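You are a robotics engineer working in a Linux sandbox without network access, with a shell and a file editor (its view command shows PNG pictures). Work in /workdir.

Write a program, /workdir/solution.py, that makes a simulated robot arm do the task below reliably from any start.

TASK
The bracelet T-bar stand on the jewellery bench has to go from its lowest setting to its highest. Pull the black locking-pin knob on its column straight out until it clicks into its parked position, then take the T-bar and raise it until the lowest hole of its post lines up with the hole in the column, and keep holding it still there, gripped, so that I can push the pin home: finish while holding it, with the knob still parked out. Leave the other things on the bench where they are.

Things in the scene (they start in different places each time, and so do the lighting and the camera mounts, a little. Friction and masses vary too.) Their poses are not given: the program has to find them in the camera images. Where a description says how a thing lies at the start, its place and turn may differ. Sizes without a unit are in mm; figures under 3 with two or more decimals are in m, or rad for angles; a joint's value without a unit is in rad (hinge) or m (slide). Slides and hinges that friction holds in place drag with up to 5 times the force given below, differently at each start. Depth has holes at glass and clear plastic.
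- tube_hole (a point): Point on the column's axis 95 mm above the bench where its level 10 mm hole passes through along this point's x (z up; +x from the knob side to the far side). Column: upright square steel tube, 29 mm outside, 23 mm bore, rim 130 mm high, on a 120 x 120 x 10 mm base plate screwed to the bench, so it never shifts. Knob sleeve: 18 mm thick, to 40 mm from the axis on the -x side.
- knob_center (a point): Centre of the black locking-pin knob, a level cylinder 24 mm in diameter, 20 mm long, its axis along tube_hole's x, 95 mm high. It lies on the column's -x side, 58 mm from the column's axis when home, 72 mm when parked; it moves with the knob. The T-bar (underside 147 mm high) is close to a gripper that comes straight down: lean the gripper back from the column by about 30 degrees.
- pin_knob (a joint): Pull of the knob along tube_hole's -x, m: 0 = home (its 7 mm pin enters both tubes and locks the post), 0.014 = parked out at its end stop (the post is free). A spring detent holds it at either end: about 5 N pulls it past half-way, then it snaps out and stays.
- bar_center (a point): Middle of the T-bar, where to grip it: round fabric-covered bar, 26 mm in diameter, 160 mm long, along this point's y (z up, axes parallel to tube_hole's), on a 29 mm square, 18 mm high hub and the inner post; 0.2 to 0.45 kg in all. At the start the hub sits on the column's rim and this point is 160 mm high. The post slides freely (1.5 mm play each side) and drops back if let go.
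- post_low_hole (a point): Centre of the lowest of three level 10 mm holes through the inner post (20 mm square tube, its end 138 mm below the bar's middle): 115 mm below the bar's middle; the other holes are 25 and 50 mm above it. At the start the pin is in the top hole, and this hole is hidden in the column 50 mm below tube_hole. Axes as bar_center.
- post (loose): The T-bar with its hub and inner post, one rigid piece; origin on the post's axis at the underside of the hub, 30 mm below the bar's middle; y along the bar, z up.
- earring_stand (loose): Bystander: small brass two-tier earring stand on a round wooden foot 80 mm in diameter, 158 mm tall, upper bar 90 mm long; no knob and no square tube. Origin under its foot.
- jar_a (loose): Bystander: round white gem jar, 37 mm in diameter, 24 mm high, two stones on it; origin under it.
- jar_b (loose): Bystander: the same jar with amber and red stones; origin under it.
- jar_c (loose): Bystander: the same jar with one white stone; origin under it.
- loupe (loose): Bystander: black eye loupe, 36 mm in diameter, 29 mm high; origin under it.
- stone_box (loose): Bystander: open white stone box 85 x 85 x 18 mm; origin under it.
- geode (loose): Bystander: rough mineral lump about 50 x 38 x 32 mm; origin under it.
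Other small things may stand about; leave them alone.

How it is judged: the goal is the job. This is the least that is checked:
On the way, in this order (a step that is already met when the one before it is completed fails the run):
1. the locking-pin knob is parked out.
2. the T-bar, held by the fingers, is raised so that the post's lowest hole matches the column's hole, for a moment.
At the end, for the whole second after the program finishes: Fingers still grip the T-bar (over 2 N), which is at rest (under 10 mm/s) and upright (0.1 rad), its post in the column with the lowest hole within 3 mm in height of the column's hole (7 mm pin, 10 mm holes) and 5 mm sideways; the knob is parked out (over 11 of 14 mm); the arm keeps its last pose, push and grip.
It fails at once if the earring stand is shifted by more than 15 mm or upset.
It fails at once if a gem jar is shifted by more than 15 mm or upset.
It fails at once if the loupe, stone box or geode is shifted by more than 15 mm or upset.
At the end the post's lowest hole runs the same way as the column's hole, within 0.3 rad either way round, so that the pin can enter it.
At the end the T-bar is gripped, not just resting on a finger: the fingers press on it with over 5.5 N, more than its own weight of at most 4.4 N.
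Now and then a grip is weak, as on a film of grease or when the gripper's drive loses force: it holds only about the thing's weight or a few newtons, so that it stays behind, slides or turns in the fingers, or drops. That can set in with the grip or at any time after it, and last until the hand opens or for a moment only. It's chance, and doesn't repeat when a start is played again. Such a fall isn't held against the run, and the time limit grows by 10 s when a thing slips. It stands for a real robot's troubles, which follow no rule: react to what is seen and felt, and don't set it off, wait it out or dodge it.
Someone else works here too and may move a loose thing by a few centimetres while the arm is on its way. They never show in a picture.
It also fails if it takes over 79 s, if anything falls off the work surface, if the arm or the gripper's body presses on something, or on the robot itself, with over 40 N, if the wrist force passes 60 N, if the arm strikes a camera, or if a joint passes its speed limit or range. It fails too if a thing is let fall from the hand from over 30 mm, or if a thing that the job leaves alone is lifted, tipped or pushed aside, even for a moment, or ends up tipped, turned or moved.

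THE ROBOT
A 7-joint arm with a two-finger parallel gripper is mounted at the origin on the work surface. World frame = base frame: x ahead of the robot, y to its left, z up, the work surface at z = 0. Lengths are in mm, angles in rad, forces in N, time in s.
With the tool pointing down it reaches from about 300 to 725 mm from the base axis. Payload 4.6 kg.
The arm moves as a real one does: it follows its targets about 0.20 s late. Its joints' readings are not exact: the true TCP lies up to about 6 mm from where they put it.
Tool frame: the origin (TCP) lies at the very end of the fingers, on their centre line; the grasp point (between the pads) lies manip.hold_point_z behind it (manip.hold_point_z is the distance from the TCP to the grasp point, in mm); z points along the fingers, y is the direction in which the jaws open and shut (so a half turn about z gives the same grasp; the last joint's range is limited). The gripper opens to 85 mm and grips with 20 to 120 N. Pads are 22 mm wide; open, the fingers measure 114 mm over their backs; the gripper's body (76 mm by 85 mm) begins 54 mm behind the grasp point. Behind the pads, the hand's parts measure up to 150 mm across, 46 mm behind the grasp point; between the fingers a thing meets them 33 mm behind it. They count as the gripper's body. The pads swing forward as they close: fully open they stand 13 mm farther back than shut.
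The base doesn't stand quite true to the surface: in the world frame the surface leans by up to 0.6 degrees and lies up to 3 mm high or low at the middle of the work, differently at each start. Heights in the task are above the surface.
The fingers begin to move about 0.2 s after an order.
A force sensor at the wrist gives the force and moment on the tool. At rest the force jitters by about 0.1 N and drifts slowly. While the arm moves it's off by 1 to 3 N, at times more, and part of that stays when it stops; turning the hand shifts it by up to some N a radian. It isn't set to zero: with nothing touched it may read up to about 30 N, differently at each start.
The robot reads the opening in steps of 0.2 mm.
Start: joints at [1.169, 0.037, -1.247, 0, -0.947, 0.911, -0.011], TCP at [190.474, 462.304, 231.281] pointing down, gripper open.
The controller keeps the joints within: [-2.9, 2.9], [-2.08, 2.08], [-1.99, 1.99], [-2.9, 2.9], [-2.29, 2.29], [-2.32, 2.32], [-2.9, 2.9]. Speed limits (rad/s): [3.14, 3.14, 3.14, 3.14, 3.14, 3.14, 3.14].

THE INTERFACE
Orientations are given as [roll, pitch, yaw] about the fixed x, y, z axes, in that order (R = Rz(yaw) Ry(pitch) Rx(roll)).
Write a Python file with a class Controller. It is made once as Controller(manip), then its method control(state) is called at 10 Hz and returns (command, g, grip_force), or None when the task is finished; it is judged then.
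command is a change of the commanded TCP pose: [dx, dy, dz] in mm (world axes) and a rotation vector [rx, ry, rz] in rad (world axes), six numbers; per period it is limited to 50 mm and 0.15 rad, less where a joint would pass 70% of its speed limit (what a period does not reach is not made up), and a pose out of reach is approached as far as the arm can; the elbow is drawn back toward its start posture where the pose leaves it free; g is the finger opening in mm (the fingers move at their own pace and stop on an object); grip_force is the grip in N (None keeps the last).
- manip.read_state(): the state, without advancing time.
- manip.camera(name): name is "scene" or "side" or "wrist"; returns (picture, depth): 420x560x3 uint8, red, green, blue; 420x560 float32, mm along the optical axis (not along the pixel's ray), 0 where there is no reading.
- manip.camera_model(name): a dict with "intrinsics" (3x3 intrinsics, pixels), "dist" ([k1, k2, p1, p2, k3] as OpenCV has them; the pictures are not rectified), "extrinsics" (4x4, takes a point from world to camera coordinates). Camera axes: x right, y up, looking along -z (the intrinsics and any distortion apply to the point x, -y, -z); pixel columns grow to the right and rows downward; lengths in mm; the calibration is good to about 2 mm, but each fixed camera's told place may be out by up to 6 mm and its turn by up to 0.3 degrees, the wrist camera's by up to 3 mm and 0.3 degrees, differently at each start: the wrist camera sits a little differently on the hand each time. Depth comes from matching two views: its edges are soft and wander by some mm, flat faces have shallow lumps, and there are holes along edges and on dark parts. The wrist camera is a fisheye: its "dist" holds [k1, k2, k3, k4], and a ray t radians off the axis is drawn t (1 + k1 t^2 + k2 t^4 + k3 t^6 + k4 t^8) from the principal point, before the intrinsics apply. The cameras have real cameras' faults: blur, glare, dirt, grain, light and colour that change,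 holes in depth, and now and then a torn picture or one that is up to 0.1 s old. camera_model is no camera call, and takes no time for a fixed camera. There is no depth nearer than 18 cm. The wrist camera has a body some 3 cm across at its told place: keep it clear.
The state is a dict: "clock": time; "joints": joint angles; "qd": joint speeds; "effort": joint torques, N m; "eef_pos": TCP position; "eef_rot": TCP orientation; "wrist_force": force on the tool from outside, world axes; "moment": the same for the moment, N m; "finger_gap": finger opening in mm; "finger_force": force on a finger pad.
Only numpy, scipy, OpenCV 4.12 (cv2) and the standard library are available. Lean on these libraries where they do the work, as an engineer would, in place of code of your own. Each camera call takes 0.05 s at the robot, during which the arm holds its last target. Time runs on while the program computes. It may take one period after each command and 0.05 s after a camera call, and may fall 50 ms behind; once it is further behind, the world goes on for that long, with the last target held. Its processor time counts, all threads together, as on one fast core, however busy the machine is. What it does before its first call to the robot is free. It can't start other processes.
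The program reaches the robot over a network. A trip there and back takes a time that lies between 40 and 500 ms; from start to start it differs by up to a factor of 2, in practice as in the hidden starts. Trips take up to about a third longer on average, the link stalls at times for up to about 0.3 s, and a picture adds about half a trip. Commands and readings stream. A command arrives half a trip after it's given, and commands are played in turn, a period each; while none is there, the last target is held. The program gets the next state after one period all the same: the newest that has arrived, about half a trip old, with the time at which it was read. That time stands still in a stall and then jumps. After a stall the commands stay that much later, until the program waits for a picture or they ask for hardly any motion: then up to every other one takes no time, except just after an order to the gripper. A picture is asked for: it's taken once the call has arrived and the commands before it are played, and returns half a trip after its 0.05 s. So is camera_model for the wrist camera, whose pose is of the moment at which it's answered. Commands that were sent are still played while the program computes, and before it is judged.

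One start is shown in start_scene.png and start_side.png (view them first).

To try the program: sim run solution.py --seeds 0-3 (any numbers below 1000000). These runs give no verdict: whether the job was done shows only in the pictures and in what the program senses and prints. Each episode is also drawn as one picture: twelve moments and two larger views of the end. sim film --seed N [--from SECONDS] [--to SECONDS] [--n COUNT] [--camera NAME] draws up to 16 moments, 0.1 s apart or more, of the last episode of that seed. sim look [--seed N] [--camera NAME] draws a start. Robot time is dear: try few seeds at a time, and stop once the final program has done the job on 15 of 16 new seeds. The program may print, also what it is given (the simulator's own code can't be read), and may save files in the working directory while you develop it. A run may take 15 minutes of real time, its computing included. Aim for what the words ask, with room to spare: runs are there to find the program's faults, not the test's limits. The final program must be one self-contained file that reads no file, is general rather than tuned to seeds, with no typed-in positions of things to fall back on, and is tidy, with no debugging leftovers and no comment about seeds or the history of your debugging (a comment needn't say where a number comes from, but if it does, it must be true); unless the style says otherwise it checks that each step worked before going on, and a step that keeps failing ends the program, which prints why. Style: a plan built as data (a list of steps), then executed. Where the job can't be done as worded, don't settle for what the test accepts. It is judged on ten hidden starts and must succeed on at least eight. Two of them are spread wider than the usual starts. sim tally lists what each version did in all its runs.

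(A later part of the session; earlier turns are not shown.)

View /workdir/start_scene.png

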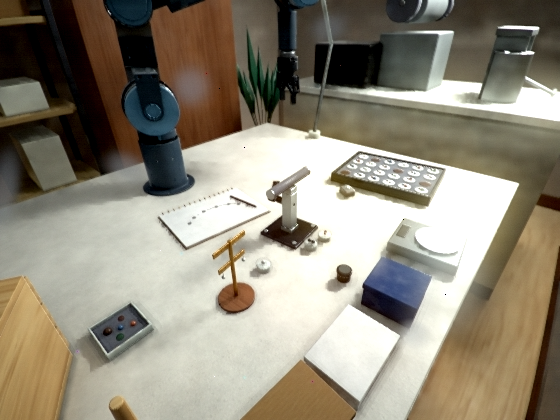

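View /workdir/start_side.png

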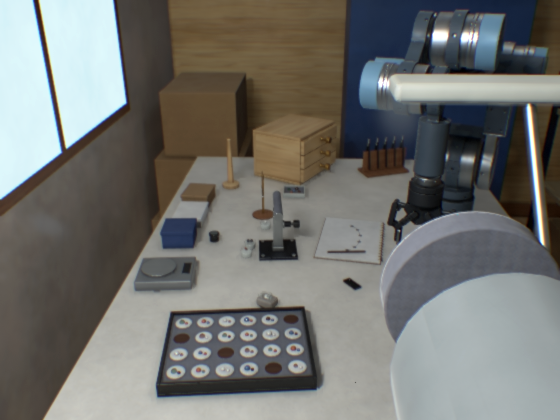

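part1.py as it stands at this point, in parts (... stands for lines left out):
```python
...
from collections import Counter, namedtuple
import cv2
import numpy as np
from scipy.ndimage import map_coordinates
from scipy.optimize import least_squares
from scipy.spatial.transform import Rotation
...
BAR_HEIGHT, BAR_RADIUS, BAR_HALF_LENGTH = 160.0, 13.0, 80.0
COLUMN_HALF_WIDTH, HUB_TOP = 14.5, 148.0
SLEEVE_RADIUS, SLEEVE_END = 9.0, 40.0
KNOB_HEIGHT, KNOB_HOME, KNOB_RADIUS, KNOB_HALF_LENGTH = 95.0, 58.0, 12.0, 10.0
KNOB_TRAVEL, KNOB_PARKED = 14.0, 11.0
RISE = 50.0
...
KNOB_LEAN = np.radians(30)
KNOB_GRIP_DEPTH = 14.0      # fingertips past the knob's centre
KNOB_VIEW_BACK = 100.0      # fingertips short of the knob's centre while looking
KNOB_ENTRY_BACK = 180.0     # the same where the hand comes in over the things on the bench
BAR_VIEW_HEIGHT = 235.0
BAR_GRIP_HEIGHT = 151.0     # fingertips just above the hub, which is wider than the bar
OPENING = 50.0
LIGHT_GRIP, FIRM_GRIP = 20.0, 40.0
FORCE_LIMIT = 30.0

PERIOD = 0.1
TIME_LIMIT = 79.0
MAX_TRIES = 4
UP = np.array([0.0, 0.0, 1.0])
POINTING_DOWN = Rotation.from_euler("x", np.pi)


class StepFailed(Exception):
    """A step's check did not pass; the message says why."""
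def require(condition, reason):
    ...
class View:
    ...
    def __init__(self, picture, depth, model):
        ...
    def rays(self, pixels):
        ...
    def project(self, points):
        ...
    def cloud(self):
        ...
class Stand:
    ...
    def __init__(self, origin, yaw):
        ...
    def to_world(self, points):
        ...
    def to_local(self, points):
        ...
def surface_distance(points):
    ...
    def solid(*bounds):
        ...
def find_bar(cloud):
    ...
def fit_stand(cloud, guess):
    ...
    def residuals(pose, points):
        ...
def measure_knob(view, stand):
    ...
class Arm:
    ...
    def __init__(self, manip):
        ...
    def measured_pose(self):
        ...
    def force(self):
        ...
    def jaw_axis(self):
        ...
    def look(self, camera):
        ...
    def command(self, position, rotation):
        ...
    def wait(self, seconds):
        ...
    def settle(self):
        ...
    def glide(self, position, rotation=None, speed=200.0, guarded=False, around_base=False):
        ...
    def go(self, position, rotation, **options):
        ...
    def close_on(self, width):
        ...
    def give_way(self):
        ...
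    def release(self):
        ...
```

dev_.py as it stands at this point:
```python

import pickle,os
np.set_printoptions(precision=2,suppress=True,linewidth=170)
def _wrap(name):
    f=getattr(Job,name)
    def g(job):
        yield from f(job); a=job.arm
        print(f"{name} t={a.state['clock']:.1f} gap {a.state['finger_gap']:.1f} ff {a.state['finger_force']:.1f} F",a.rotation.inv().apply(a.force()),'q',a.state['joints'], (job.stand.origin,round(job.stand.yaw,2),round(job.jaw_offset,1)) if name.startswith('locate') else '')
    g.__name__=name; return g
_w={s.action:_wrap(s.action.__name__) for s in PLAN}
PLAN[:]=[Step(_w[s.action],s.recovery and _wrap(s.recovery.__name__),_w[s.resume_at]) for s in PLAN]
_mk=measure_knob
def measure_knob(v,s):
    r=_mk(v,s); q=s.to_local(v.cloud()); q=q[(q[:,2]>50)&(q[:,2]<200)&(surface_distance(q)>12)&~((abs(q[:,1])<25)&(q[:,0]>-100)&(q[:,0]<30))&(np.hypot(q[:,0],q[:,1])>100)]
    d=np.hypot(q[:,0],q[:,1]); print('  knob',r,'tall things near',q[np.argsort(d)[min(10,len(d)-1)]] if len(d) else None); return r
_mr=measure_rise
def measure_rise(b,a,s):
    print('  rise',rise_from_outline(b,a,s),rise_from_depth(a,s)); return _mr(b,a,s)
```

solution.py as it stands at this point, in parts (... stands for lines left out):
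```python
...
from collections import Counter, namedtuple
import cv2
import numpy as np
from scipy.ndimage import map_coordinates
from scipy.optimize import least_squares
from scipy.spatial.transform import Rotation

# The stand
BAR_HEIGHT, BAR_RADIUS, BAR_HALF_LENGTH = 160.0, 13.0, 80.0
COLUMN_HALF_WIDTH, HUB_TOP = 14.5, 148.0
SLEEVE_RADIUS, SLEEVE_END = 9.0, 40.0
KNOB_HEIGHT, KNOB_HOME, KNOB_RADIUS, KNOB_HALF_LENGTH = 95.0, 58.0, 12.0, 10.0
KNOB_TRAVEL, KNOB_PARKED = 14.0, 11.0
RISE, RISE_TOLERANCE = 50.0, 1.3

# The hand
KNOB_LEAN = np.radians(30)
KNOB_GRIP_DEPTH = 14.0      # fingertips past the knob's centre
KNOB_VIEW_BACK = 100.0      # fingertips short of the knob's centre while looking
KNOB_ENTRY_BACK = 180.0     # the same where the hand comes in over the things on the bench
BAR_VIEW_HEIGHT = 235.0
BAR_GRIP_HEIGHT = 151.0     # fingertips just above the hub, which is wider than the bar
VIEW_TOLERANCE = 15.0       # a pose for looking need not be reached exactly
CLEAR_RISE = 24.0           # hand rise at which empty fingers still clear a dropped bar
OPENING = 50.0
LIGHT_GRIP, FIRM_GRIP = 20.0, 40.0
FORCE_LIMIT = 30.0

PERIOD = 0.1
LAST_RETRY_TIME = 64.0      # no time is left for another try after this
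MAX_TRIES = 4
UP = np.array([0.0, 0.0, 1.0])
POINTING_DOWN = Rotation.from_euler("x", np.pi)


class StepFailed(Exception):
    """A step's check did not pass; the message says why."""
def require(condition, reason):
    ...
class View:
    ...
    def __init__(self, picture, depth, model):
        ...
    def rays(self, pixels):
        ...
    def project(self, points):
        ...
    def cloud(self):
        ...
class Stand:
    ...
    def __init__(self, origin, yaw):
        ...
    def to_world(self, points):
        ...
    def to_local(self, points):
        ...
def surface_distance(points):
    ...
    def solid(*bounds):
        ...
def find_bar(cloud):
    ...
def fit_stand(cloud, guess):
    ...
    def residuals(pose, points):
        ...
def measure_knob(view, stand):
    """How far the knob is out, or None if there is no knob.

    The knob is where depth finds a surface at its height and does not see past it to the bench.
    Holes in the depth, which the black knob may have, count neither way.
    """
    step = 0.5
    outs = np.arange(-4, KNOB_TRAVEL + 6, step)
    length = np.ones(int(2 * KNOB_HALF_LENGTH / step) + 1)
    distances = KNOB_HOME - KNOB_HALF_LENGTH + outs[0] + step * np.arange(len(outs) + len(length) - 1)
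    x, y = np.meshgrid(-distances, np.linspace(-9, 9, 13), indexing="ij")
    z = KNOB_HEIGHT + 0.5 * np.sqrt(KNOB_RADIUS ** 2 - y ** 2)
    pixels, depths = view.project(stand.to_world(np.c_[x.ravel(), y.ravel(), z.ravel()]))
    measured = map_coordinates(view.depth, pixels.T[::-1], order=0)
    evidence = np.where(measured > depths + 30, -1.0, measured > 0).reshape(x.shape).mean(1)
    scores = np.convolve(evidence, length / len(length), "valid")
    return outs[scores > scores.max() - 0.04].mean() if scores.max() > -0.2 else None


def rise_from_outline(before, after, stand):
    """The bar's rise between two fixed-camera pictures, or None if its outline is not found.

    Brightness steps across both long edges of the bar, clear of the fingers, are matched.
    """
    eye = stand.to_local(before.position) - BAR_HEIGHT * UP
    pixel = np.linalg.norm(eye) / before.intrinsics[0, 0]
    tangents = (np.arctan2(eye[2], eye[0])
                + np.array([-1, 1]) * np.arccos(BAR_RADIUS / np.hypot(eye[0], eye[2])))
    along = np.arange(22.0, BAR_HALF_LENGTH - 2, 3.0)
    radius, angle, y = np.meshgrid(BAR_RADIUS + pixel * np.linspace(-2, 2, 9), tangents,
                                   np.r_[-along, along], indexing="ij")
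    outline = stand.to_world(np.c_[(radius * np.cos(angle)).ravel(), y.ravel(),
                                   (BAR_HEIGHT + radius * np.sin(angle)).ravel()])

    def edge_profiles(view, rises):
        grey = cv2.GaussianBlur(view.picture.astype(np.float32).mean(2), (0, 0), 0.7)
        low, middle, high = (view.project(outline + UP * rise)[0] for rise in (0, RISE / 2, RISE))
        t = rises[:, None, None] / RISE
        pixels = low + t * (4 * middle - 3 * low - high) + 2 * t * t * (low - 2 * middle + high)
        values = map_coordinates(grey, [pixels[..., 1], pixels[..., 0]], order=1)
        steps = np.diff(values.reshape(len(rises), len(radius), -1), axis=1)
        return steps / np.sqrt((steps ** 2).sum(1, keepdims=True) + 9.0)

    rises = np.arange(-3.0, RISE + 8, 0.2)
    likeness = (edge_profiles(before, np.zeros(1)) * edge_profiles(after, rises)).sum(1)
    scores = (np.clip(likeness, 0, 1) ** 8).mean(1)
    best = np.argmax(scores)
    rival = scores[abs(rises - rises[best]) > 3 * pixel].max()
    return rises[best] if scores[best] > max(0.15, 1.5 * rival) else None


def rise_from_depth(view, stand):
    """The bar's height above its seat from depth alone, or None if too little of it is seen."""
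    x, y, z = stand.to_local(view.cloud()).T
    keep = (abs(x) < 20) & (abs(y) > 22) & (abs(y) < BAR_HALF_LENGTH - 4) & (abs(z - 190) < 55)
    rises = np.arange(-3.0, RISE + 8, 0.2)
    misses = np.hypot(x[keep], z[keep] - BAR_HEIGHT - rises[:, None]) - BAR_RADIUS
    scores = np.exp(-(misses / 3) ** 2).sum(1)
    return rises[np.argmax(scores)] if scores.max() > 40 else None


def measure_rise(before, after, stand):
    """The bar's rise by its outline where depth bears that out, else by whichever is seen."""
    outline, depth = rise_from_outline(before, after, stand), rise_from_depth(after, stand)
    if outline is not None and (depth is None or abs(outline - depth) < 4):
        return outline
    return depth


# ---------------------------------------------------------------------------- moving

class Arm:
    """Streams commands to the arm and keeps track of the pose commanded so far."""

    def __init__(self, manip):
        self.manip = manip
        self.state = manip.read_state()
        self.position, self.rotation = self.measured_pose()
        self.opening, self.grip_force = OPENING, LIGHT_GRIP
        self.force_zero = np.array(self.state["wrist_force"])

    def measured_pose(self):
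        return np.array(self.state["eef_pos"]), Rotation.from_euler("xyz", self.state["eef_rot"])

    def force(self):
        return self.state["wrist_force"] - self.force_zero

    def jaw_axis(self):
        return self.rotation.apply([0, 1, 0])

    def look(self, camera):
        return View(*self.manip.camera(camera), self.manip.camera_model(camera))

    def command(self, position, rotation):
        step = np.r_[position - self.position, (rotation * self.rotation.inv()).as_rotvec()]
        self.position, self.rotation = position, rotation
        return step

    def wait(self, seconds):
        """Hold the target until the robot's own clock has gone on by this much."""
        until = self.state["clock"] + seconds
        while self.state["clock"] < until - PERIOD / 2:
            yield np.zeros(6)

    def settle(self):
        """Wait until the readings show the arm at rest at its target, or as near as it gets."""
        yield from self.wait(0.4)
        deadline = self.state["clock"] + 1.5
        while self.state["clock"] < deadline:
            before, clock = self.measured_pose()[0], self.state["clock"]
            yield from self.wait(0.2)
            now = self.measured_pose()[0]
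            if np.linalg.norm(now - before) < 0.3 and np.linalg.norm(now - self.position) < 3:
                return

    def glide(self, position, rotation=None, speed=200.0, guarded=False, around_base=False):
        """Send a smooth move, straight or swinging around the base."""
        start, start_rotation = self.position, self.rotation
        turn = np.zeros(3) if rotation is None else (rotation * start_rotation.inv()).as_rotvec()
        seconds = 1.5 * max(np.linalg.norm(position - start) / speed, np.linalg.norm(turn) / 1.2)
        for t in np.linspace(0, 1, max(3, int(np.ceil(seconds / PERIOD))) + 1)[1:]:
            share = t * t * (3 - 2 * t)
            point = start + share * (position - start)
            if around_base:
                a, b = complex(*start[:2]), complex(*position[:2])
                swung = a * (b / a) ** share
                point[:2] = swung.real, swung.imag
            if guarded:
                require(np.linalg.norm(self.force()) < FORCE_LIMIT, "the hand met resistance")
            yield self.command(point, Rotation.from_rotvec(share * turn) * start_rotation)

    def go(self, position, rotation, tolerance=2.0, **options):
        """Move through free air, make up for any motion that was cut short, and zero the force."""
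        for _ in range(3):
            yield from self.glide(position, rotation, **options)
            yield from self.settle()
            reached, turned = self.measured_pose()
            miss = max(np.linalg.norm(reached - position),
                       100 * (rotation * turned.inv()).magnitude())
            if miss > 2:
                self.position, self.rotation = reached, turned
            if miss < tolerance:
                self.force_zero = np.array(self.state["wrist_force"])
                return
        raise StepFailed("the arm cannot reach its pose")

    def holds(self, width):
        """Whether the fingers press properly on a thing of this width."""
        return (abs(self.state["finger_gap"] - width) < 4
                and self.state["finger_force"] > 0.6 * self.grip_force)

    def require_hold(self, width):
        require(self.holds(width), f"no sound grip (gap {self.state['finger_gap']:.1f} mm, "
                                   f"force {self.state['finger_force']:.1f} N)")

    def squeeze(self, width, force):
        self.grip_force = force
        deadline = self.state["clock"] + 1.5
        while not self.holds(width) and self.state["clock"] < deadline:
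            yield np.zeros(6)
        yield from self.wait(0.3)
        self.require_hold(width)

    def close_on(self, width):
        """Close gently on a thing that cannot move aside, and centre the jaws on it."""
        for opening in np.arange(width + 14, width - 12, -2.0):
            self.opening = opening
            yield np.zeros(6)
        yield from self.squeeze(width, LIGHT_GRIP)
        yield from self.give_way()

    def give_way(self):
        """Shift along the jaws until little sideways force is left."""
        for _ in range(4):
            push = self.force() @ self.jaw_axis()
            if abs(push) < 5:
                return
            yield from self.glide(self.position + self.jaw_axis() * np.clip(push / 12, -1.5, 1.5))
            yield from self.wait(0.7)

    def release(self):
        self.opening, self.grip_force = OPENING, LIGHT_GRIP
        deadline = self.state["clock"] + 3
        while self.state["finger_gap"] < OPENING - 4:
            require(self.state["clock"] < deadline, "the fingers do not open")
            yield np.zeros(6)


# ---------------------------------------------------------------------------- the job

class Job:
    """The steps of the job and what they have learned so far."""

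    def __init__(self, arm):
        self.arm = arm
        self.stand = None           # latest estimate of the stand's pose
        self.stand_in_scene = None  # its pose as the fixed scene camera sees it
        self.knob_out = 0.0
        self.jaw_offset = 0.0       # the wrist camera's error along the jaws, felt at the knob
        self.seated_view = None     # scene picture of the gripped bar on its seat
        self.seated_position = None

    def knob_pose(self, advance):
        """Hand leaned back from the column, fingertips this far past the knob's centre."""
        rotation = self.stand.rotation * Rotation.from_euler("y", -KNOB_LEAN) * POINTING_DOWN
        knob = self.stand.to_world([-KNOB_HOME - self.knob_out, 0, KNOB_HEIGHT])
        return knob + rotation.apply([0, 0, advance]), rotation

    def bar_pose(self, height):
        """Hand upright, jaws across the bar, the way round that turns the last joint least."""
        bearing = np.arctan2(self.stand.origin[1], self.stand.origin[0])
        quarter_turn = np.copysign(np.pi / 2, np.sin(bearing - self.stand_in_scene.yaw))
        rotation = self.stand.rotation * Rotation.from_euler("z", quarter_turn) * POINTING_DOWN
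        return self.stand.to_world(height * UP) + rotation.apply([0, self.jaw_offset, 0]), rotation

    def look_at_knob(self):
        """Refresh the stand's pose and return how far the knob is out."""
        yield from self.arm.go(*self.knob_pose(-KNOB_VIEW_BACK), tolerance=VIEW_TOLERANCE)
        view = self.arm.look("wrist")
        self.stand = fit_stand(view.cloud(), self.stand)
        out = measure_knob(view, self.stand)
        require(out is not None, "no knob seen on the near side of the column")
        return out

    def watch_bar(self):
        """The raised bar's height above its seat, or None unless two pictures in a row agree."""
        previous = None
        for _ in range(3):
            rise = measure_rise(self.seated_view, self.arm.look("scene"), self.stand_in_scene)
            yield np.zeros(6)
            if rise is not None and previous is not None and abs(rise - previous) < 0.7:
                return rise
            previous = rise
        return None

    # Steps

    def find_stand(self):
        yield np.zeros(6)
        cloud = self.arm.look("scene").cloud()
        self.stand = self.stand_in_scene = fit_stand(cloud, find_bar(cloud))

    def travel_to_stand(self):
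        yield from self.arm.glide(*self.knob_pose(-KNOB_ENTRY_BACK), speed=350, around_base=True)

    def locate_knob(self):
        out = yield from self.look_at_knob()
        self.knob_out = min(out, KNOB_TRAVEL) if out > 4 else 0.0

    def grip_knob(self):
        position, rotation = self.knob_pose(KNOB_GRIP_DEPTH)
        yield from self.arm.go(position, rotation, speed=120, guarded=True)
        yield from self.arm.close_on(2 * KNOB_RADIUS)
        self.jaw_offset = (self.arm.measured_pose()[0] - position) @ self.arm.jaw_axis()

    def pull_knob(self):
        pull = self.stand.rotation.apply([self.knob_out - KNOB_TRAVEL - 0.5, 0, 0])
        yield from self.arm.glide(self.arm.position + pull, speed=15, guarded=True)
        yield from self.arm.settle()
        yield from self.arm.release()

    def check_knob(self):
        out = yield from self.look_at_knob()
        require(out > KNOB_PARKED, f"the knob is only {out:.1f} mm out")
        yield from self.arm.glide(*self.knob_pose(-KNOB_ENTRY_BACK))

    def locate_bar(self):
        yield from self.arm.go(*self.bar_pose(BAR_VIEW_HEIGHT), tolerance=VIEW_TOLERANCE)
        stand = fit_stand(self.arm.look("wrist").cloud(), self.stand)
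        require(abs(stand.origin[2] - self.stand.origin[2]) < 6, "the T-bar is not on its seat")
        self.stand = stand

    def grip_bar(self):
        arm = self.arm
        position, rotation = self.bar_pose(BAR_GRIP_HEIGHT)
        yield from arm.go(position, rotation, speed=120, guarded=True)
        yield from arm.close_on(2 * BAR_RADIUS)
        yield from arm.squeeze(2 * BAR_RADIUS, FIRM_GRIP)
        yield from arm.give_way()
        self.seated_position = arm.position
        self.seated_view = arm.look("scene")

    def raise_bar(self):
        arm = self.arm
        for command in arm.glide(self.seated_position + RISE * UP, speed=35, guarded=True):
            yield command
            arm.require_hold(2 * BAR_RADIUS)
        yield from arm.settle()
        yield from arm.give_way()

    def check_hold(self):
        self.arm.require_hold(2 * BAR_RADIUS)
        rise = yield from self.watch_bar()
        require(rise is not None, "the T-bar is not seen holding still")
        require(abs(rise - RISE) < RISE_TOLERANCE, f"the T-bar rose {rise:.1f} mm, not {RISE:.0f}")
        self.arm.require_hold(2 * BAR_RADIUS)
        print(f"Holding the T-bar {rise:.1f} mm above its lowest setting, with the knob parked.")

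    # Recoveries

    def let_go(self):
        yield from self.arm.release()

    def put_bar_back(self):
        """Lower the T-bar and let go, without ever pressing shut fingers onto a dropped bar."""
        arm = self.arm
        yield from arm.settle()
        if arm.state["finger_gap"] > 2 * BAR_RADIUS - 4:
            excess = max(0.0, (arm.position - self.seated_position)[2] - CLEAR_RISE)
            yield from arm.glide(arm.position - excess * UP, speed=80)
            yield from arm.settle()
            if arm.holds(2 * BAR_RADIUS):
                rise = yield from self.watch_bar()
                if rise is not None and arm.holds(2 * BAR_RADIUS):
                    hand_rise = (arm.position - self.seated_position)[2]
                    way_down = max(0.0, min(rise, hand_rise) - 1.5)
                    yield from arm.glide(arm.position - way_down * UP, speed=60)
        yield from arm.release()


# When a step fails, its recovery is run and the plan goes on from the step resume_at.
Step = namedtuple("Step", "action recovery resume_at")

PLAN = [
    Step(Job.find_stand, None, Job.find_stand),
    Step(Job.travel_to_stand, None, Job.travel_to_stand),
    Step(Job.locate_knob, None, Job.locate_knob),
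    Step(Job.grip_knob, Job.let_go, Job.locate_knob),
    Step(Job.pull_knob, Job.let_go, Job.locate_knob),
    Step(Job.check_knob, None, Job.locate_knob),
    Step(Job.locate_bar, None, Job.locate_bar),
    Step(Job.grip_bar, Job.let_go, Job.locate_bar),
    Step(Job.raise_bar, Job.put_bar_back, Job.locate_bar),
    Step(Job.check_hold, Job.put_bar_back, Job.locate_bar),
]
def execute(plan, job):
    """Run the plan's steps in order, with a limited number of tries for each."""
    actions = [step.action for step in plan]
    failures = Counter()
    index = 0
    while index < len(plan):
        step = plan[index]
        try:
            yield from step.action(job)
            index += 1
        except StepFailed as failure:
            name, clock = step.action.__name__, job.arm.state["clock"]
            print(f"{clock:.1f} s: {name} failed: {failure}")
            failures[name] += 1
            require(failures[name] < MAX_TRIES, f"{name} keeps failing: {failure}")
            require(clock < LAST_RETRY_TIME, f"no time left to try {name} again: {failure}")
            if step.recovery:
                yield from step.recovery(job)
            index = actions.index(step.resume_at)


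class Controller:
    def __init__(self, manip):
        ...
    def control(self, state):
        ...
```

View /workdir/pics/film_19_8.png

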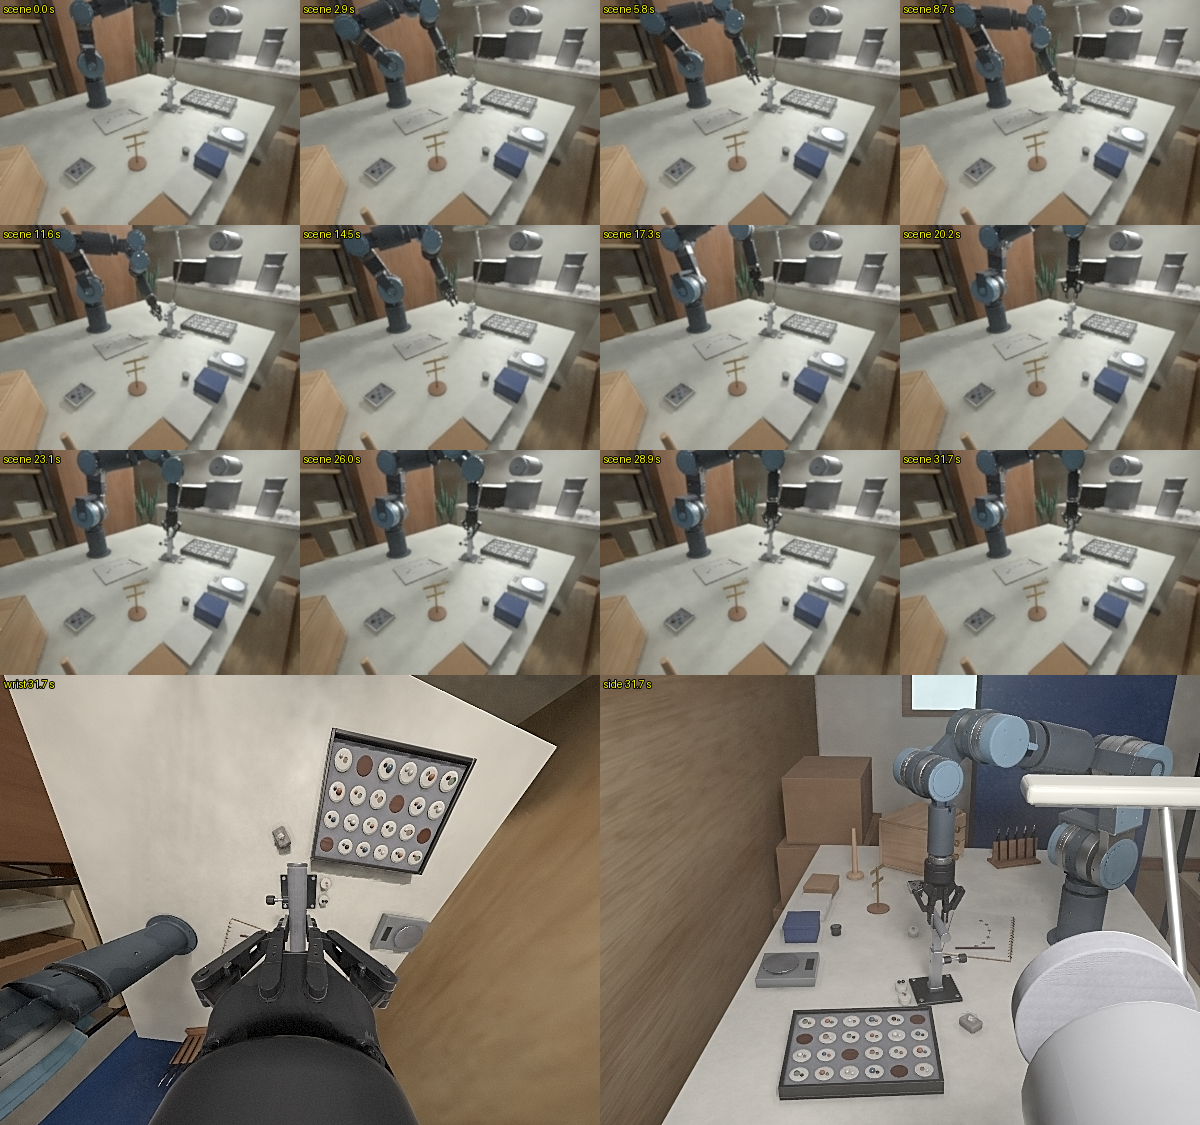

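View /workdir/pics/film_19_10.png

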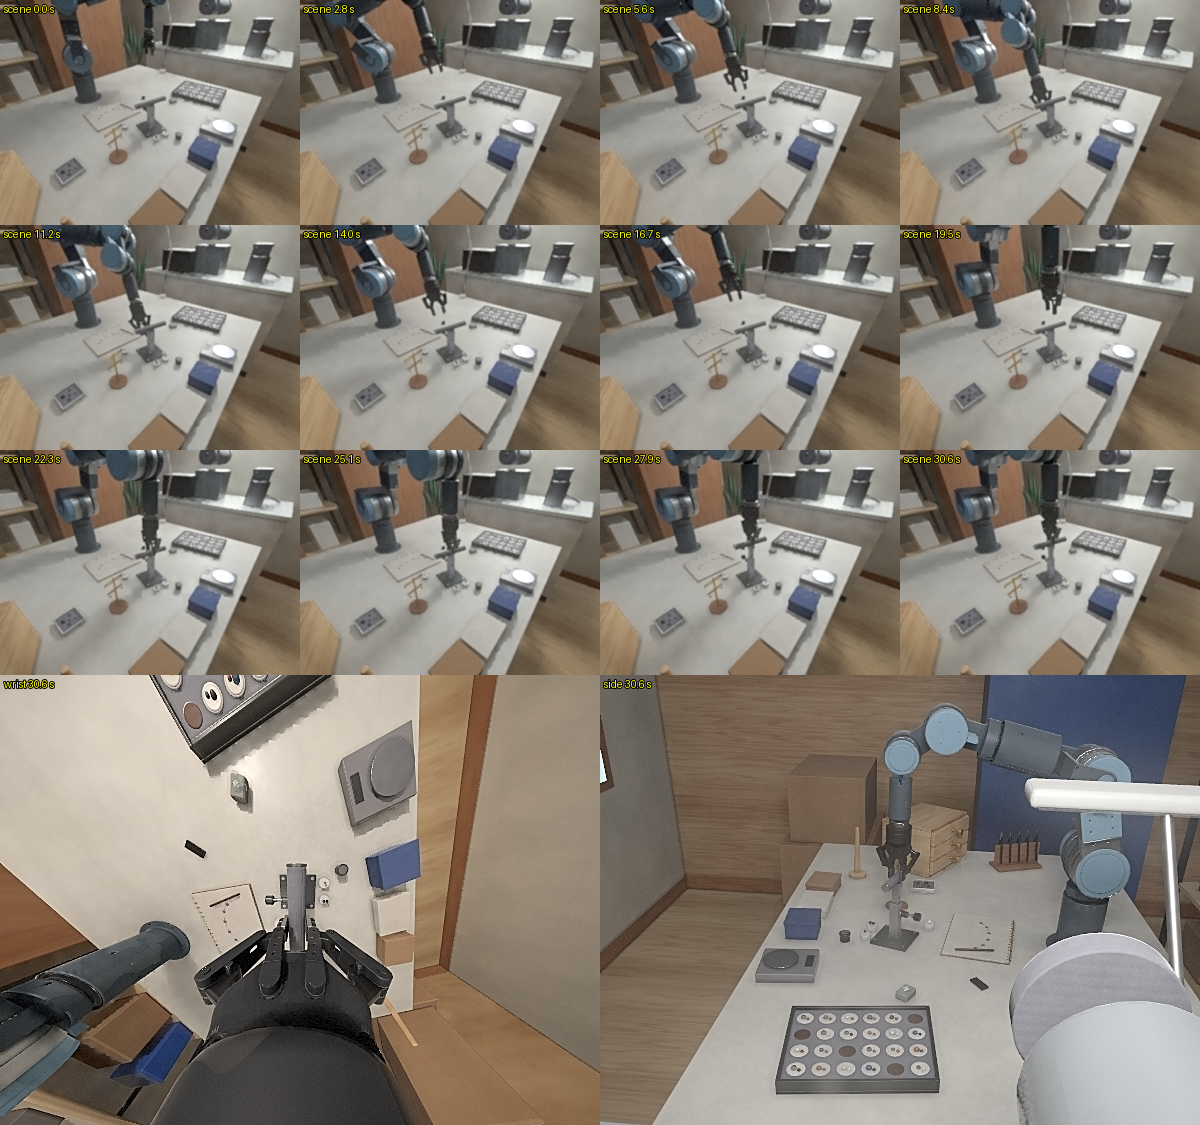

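```bash
cd /workdir; cat > reach_.py <<'E'

np.set_printoptions(precision=2,suppress=True,linewidth=170)
def execute(plan,job):
    a=job.arm
    for o,yaw in (((470,0,0),0),((430,-60,0),-.15),((450,-150,0),.6),((710,200,0),-.2)):
        job.stand=job.stand_in_scene=Stand(o,yaw); print(o,yaw)
        yield from a.glide(*job.knob_pose(-180),speed=350,around_base=True)
        for n,p in (('view',job.knob_pose(-100)),('knob',job.knob_pose(14)),('back',job.knob_pose(-180)),('bview',job.bar_pose(235))):
            try: yield from a.go(*p,speed=300)
            except StepFailed: print('FAIL')
            print('  ',n,round(a.state['clock'],1),a.measured_pose()[0]-p[0],round((a.measured_pose()[1]*p[1].inv()).magnitude(),3),a.state['joints'])
E
cat solution.py reach_.py > reach.py
cat > inj_.py <<'E'

_n=Counter()
_pull,_raise=Job.pull_knob,Job.raise_bar
def pull_knob(job):
    _n['p']+=1
    if _n['p']==1: job.knob_out=11
    yield from _pull(job)
def raise_bar(job):
    _n['r']+=1; a=job.arm
    if _n['r']==1:
        a.opening=32; yield from a.wait(.7); yield from a.glide(a.position+3*UP); yield from a.wait(.5); a.opening=16; yield from a.wait(1)
    for i,c in enumerate(_raise(job)) if False else ():
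        pass
    k=0
    try:
        for c in _raise(job):
            k+=1
            if _n['r']==2 and k==9: a.opening=32
            yield c
    finally: a.opening=16
_m={_pull:pull_knob,_raise:raise_bar}
Job.pull_knob,Job.raise_bar=pull_knob,raise_bar
PLAN[:]=[Step(_m.get(s.action,s.action),s.recovery,s.resume_at) for s in PLAN]
E
cat solution.py inj_.py dev_.py > inj.py; sim run reach.py --seeds 8; sim run inj.py --seeds 11
```

```text
seed 8: ran (50.8 s)
  peaks (forces smoothed over 0.04 s; joint_speed as a share of its limit): {'wrist_N': 1.17, 'joint_speed': 0.61}
  printed:
    (470, 0, 0) 0
       view 3.5 [0.02 0.08 0.1 ] 0.001 [-0.05 -0.82 -1.99  0.02 -1.86 -0.42 -0.05]
       knob 5.3 [0.14 0.19 0.37] 0.001 [-0.03 -0.32 -1.98  0.02 -2.02 -1.07 -0.04]
       back 7.3 [0.05 0.09 0.42] 0.001 [-0.07 -0.77 -1.77  0.03 -2.16 -0.54 -0.06]
       bview 10.4 [0.12 0.24 0.29] 0.001 [-0.01  0.07 -1.12  0.   -1.32  0.62 -1.58]
    (430, -60, 0) -0.15
       view 15.5 [ 0.14 -0.16  0.39] 0.001 [-0.16 -0.81 -1.99  0.   -2.12 -0.68 -0.01]
    FAIL
       knob 22.7 [10.35 -1.33  5.56] 0.012 [-0.15 -0.25 -1.99  0.   -2.29 -1.4  -0.  ]
       back 24.9 [ 1.03 -0.12  0.77] 0.001 [-0.16 -0.88 -1.81  0.01 -2.22 -0.53 -0.01]
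       bview 28.0 [ 0.95 -0.05  0.61] 0.001 [-0.15 -0.01 -1.19 -0.   -1.42  0.54 -1.57]
    (450, -150, 0) 0.6
       view 31.0 [ 0.97 -0.23  0.62] 0.001 [-1.18 -0.29 -1.73  0.52 -1.26  0.53 -1.68]
       knob 32.8 [ 0.92 -0.2   0.63] 0.001 [-1.02 -0.23 -1.91  0.52 -1.13  0.36 -1.67]
       back 35.0 [ 0.93 -0.25  0.7 ] 0.001 [-1.28 -0.3  -1.59  0.54 -1.24  0.72 -1.7 ]
       bview 38.3 [ 1.17 -0.21  0.66] 0.001 [-0.33 -0.02 -1.28  0.   -1.02  0.86  0.64]
    (710, 200, 0) -0.2
       view 41.8 [1.12 0.07 0.73] 0.001 [ 0.61 -0.01 -1.55 -0.39 -0.77  0.47  0.87]
       knob 43.6 [ 0.97 -0.02  0.7 ] 0.001 [ 0.52  0.2  -1.56 -0.4  -0.64  0.38  0.87]
       back 45.8 [ 0.95 -0.15  0.49] 0.001 [ 0.68 -0.11 -1.49 -0.4  -0.84  0.58  0.87]
       bview 49.1 [ 0.95 -0.1   0.55] 0.001 [ 0.27  0.99 -0.21 -0.   -0.3   1.65 -1.1 ]
seed 8 drawn, picture: /workdir/pics/film_20_8.png
1 run
seed 11: ran (72.23 s, 0.58 s of it while the program computed)
  peaks (forces smoothed over 0.04 s; joint_speed as a share of its limit): {'wrist_N': 11.92, 'joint_speed': 0.56}
  printed:
    find_stand t=0.0 gap 85.4 ff 0.0 F [0. 0. 0.] q [ 1.17  0.04 -1.25  0.   -0.95  0.91 -0.01] 
    travel_to_stand t=2.7 gap 50.0 ff 0.0 F [-0.04 -0.25 -0.44] q [ 1.31 -0.29 -1.6  -0.46 -1.09  0.72  1.33] 
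      knob -0.5 tall things near [ 200.8  -284.04  115.53]
    locate_knob t=4.4 gap 50.0 ff 0.0 F [0. 0. 0.] q [ 1.23 -0.28 -1.77 -0.53 -1.06  0.61  1.59] (array([452.02, 234.63,  -7.64]), np.float64(-0.43), 0.0)
    grip_knob t=9.5 gap 23.3 ff 22.7 F [-2.02 -1.7  -6.63] q [ 1.07 -0.17 -1.91 -0.53 -0.96  0.43  1.6 ] 
    pull_knob t=11.5 gap 50.0 ff 0.0 F [-0.05 -0.23  0.08] q [ 1.08 -0.17 -1.91 -0.53 -0.96  0.43  1.61] 
      knob 0.25 tall things near [ 203.14 -289.79  107.84]
    13.4 s: check_knob failed: the knob is only 0.2 mm out
      knob 0.0 tall things near [ 199.94 -282.18  114.93]
    locate_knob t=15.2 gap 50.0 ff 0.0 F [0. 0. 0.] q [ 1.25 -0.26 -1.76 -0.52 -1.07  0.61  1.63] (array([452.07, 234.07,  -7.64]), np.float64(-0.43), np.float64(-1.2))
    grip_knob t=20.4 gap 23.3 ff 22.6 F [-2.2  -4.92 -7.86] q [ 1.07 -0.17 -1.91 -0.53 -0.97  0.42  1.6 ] 
    pull_knob t=23.5 gap 50.0 ff 0.0 F [ 0.1  -0.2   0.28] q [ 1.11 -0.17 -1.91 -0.53 -0.98  0.43  1.63] 
      knob 14.0 tall things near [ 201.86 -288.53  112.71]
    check_knob t=27.1 gap 50.0 ff 0.0 F [0.63 0.57 0.67] q [ 1.24 -0.26 -1.75 -0.53 -1.07  0.61  1.61] 
    locate_bar t=30.2 gap 50.0 ff 0.0 F [0. 0. 0.] q [ 0.47  0.07 -1.23  0.   -0.95  0.9  -0.67] (array([453.93, 233.78,  -8.4 ]), np.float64(-0.42), np.float64(-1.6))
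    grip_bar t=35.6 gap 24.4 ff 40.4 F [-1.21  0.21 -6.33] q [ 0.47  0.07 -1.4   0.   -0.91  0.76 -0.68] 
    raise_bar t=41.2 gap 24.4 ff 39.4 F [-0.2   0.61  4.23] q [ 0.47  0.06 -1.31  0.   -0.92  0.85 -0.68] 
      rise 46.80000000000005 44.600000000000044
      rise 46.80000000000005 46.00000000000004
    42.7 s: check_hold failed: the T-bar rose 46.8 mm, not 50
      rise 21.00000000000002 19.20000000000002
      rise 20.800000000000022 19.00000000000002
    put_bar_back t=47.5 gap 46.3 ff 0.0 F [-0.01 -0.1  -0.31] q [ 0.47  0.07 -1.39  0.   -0.91  0.77 -0.68] 
    locate_bar t=49.3 gap 50.0 ff 0.0 F [0. 0. 0.] q [ 0.47  0.07 -1.23  0.   -0.93  0.91 -0.68] (array([454.12, 234.17,  -8.02]), np.float64(-0.42), np.float64(-1.6))
    grip_bar t=54.7 gap 24.4 ff 40.5 F [ -1.21  -1.72 -11.46] q [ 0.47  0.07 -1.4   0.   -0.9   0.77 -0.68] 
    56.7 s: raise_bar failed: no sound grip (gap 31.1 mm, force 0.0 N)
    put_bar_back t=58.5 gap 49.7 ff 0.0 F [-0.02 -0.08  0.18] q [ 0.47  0.06 -1.33  0.   -0.92  0.83 -0.68] 
    locate_bar t=60.1 gap 50.0 ff 0.0 F [0. 0. 0.] q [ 0.47  0.07 -1.23  0.   -0.93  0.92 -0.68] (array([453.51, 234.81,  -8.02]), np.float64(-0.42), np.float64(-1.6))
    grip_bar t=65.5 gap 24.4 ff 40.5 F [ -1.28  -1.69 -11.72] q [ 0.47  0.07 -1.4   0.   -0.9   0.77 -0.68] 
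    raise_bar t=69.1 gap 24.4 ff 39.4 F [ 0.17 -0.14  4.05] q [ 0.47  0.06 -1.3   0.   -0.92  0.85 -0.68] 
      rise 50.00000000000005 47.200000000000045
      rise 50.00000000000005 47.00000000000004
    Holding the T-bar 50.0 mm above its lowest setting, with the knob parked.
    check_hold t=70.6 gap 24.4 ff 39.4 F [-0.05  0.01  4.17] q [ 0.47  0.06 -1.3   0.   -0.92  0.85 -0.68] 
seed 11 drawn, picture: /workdir/pics/film_21_11.png
1 run
```

```bash
cd /workdir; python3 - <<'E'
s=open('solution.py').read()
def rep(a,b):
    global s
    assert s.count(a)==1,a
    s=s.replace(a,b)
rep('''KNOB_LEAN = np.radians(30)
''','''KNOB_LEANS = np.radians([18, 30])   # lean of the hand; the arm cannot fold enough for more ...
LEAN_DISTANCES = [450.0, 520.0]     # ... when the stand is only this far from the base
''')
rep('KNOB_VIEW_BACK = 100.0','KNOB_VIEW_BACK = 115.0')
rep('FORCE_LIMIT = 30.0','FORCE_LIMIT = 35.0')
rep('''LAST_RETRY_TIME = 64.0      # no time is left for another try after this
''','''TIME_LIMIT = 79.0
''')
rep('''        rotation = self.stand.rotation * Rotation.from_euler("y", -KNOB_LEAN) * POINTING_DOWN
''','''        lean = np.interp(np.hypot(*self.stand.origin[:2]), LEAN_DISTANCES, KNOB_LEANS)
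        rotation = self.stand.rotation * Rotation.from_euler("y", -lean) * POINTING_DOWN
''')
rep('''    outline, depth = rise_from_outline(before, after, stand), rise_from_depth(after, stand)
    if outline is not None and (depth is None or abs(outline - depth) < 4):
''','''    outline = rise_from_outline(before, after, stand)
    low, high = height_from_depth(before, stand), height_from_depth(after, stand)
    depth = None if low is None or high is None else high - low
    if outline is not None and (depth is None or abs(outline - depth) < 5):
''')
rep('def rise_from_depth','def height_from_depth')
rep('''    rises = np.arange(-3.0, RISE + 8, 0.2)
    likeness''','''    rises = RISES_SEARCHED
    likeness''')
rep('''    rises = np.arange(-3.0, RISE + 8, 0.2)
    misses = np.hypot(x[keep], z[keep] - BAR_HEIGHT - rises[:, None]) - BAR_RADIUS
''','''    misses = np.hypot(x[keep], z[keep] - BAR_HEIGHT - RISES_SEARCHED[:, None]) - BAR_RADIUS
''')
rep('return rises[np.argmax(scores)] if scores.max() > 40','return RISES_SEARCHED[np.argmax(scores)] if scores.max() > 40')
rep('''RISE, RISE_TOLERANCE = 50.0, 1.3
''','''RISE, RISE_TOLERANCE = 50.0, 1.3
RISES_SEARCHED = np.arange(-5.0, RISE + 8, 0.2)
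''')
rep('''        t = rises[:, None, None] / RISE
''','''        t = rises[:, None, None] / RISE     # each point's track in the picture, as a parabola
''')
rep('''    distances = KNOB_HOME - KNOB_HALF_LENGTH + outs[0] + step * np.arange(len(outs) + len(length) - 1)
''','''    nearest = KNOB_HOME - KNOB_HALF_LENGTH + outs[0]
    distances = nearest + step * np.arange(len(outs) + len(length) - 1)
''')
rep('self.stand.origin[2]) < 6','self.stand.origin[2]) < 4')
rep('''# When a step fails, its recovery is run and the plan goes on from the step resume_at.
Step = namedtuple("Step", "action recovery resume_at")
''','''# When a step fails, its recovery is run and the plan goes on from the step resume_at,
# provided that at least time_needed seconds are left.
Step = namedtuple("Step", "action recovery resume_at time_needed", defaults=[0.0])
''')
rep('Step(Job.check_hold, Job.put_bar_back, Job.locate_bar)','Step(Job.check_hold, Job.put_bar_back, Job.locate_bar, time_needed=21.0)')
rep('''            require(clock < LAST_RETRY_TIME, f"no time left to try {name} again: {failure}")
''','''            require(clock + step.time_needed < TIME_LIMIT, f"no time for another try: {failure}")
''')
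rep('''        yield np.zeros(6)
        cloud = self.arm.look("scene")''','''        yield from self.arm.wait(PERIOD)
        cloud = self.arm.look("scene")''')
rep('''KNOB_LEANS = np.radians([18, 30])   # lean of the hand; the arm cannot fold enough for more ...
LEAN_DISTANCES = [450.0, 520.0]     # ... when the stand is only this far from the base
''','''KNOB_LEANS = np.radians([18, 30])   # less lean near the base, where the arm cannot fold further
LEAN_DISTANCES = [450.0, 520.0]     # the stand's distance from the base for each lean
''')
open('solution.py','w').write(s)
E
sed -i 's/rise_from_depth(a,s)/height_from_depth(a,s),height_from_depth(b,s)/' dev_.py
(cat solution.py; echo "LEAN_DISTANCES=[900,1000]"; cat dev_.py) > lean.py
sed -i 's/for o,yaw in .*/for o,yaw in (((430,-60,0),-.15),((480,0,0),0)):/; s/-100/-115/' reach_.py; cat solution.py reach_.py > reach.py
sim run lean.py --seeds 12; sim run reach.py --seeds 8; sim film --seed 12 --from 5 --to 13 --n 6 --camera side
```

```text
seed 12: ran (31.22 s, 0.37 s of it while the program computed)
  peaks (forces smoothed over 0.04 s; joint_speed as a share of its limit): {'wrist_N': 14.1, 'joint_speed': 0.39}
  printed:
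    find_stand t=0.1 gap 85.4 ff 0.0 F [-0.    0.08 -0.19] q [ 1.17  0.04 -1.25  0.   -0.95  0.91 -0.01] 
    travel_to_stand t=3.7 gap 50.0 ff 0.0 F [ 1.58 -0.54  0.24] q [-0.47 -0.45 -1.62  0.06 -1.07  0.61 -0.26] 
      knob -1.0 tall things near [  23.14 -226.53  136.47]
    locate_knob t=5.2 gap 50.0 ff 0.0 F [0. 0. 0.] q [-0.59 -0.43 -1.74  0.09 -1.03  0.5  -0.29] (array([ 510.14, -248.41,    0.15]), np.float64(-0.29), 0.0)
    grip_knob t=10.9 gap 23.3 ff 22.5 F [-1.96  2.63 -9.02] q [-0.56 -0.27 -1.89  0.09 -0.89  0.33 -0.29] 
    pull_knob t=13.7 gap 49.9 ff 0.0 F [-0.21  0.01  0.01] q [-0.57 -0.32 -1.92  0.09 -0.93  0.31 -0.3 ] 
      knob 12.75 tall things near [  31.89 -225.23   85.93]
    check_knob t=16.9 gap 50.0 ff 0.0 F [-0.36 -0.55  0.6 ] q [-0.6  -0.44 -1.73  0.09 -1.05  0.51 -0.3 ] 
    locate_bar t=19.7 gap 50.0 ff 0.0 F [0. 0. 0.] q [-0.46  0.25 -1.03 -0.   -0.84  1.02  1.4 ] (array([ 509.42, -251.19,    0.92]), np.float64(-0.29), np.float64(0.2))
    grip_bar t=24.8 gap 24.4 ff 40.3 F [ -0.39   1.82 -14.01] q [-0.47  0.25 -1.2  -0.   -0.82  0.86  1.39] 
    raise_bar t=28.2 gap 24.4 ff 39.4 F [-0.15 -0.17  2.69] q [-0.47  0.25 -1.1  -0.   -0.84  0.95  1.39] 
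      rise 50.200000000000045 49.00000000000005 4.440892098500626e-15
      rise 50.200000000000045 49.00000000000005 4.440892098500626e-15
    Holding the T-bar 50.2 mm above its lowest setting, with the knob parked.
    check_hold t=29.7 gap 24.4 ff 39.4 F [-0.01 -0.12  2.6 ] q [-0.47  0.25 -1.1  -0.   -0.84  0.95  1.39] 
seed 12 drawn, picture: /workdir/pics/film_22_12.png
1 run
seed 8: ran (22.8 s)
  peaks (forces smoothed over 0.04 s; joint_speed as a share of its limit): {'wrist_N': 0.93, 'joint_speed': 0.44}
  printed:
    (430, -60, 0) -0.15
       view 3.7 [0.15 0.15 0.33] 0.001 [-0.15 -0.88 -1.96  0.   -1.34  0.4  -0.  ]
       knob 5.6 [-0.07  0.14  0.06] 0.0 [-0.15 -0.49 -1.99  0.   -1.63 -0.29 -0.  ]
       back 7.6 [0.1  0.19 0.3 ] 0.001 [-0.15 -0.69 -1.64  0.   -1.73  0.15 -0.  ]
       bview 10.6 [0.22 0.23 0.31] 0.001 [-0.15 -0.11 -1.33  0.   -1.19  0.73 -1.57]
    (480, 0, 0) 0
       view 14.1 [0.16 0.19 0.34] 0.001 [-0.03 -0.85 -1.97  0.01 -1.38  0.23 -0.03]
       knob 16.0 [-0.1   0.18  0.04] 0.0 [-0.02 -0.45 -1.98  0.01 -1.56 -0.35 -0.03]
       back 18.0 [0.12 0.11 0.29] 0.001 [-0.04 -0.72 -1.7   0.01 -1.71  0.05 -0.03]
       bview 21.1 [0.2  0.23 0.29] 0.001 [-0.01  0.03 -1.21  0.   -1.12  0.78 -1.58]
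seed 8 drawn, picture: /workdir/pics/film_23_8.png
1 run
picture: /workdir/pics/part_1_12.png
```

View /workdir/pics/part_1_12.png

```bash
cd /workdir; sed -n 1,50p solution.py; awk 'length>100' solution.py
```

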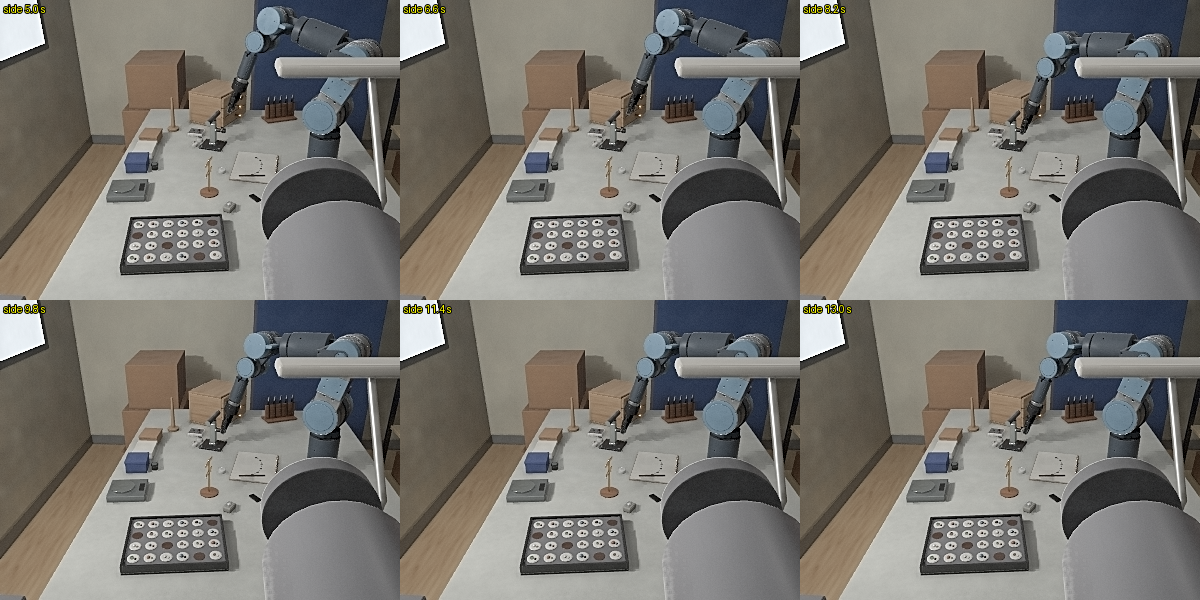

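```text
"""Park the locking-pin knob of the T-bar stand, raise the T-bar to its top setting and hold it.

The job is the list PLAN at the end of this file. Each step is a generator that yields one
command per period and raises StepFailed when its check does not pass.

Stand frame: origin on the bench under the column's axis, x from the knob to the far side,
y along the bar, z up. Units: mm, rad, N, s.
"""
from collections import Counter, namedtuple

import cv2
import numpy as np
from scipy.ndimage import map_coordinates
from scipy.optimize import least_squares
from scipy.spatial.transform import Rotation

# The stand
BAR_HEIGHT, BAR_RADIUS, BAR_HALF_LENGTH = 160.0, 13.0, 80.0
COLUMN_HALF_WIDTH, HUB_TOP = 14.5, 148.0
SLEEVE_RADIUS, SLEEVE_END = 9.0, 40.0
KNOB_HEIGHT, KNOB_HOME, KNOB_RADIUS, KNOB_HALF_LENGTH = 95.0, 58.0, 12.0, 10.0
KNOB_TRAVEL, KNOB_PARKED = 14.0, 11.0
RISE, RISE_TOLERANCE = 50.0, 1.3
RISES_SEARCHED = np.arange(-5.0, RISE + 8, 0.2)

# The hand
KNOB_LEANS = np.radians([18, 30])   # less lean near the base, where the arm cannot fold further
LEAN_DISTANCES = [450.0, 520.0]     # the stand's distance from the base for each lean
KNOB_GRIP_DEPTH = 14.0      # fingertips past the knob's centre
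KNOB_VIEW_BACK = 115.0      # fingertips short of the knob's centre while looking
KNOB_ENTRY_BACK = 180.0     # the same where the hand comes in over the things on the bench
BAR_VIEW_HEIGHT = 235.0
BAR_GRIP_HEIGHT = 151.0     # fingertips just above the hub, which is wider than the bar
VIEW_TOLERANCE = 15.0       # a pose for looking need not be reached exactly
CLEAR_RISE = 24.0           # hand rise at which empty fingers still clear a dropped bar
OPENING = 50.0
LIGHT_GRIP, FIRM_GRIP = 20.0, 40.0
FORCE_LIMIT = 35.0

PERIOD = 0.1
TIME_LIMIT = 79.0
MAX_TRIES = 4
UP = np.array([0.0, 0.0, 1.0])
POINTING_DOWN = Rotation.from_euler("x", np.pi)


class StepFailed(Exception):
    """A step's check did not pass; the message says why."""
```

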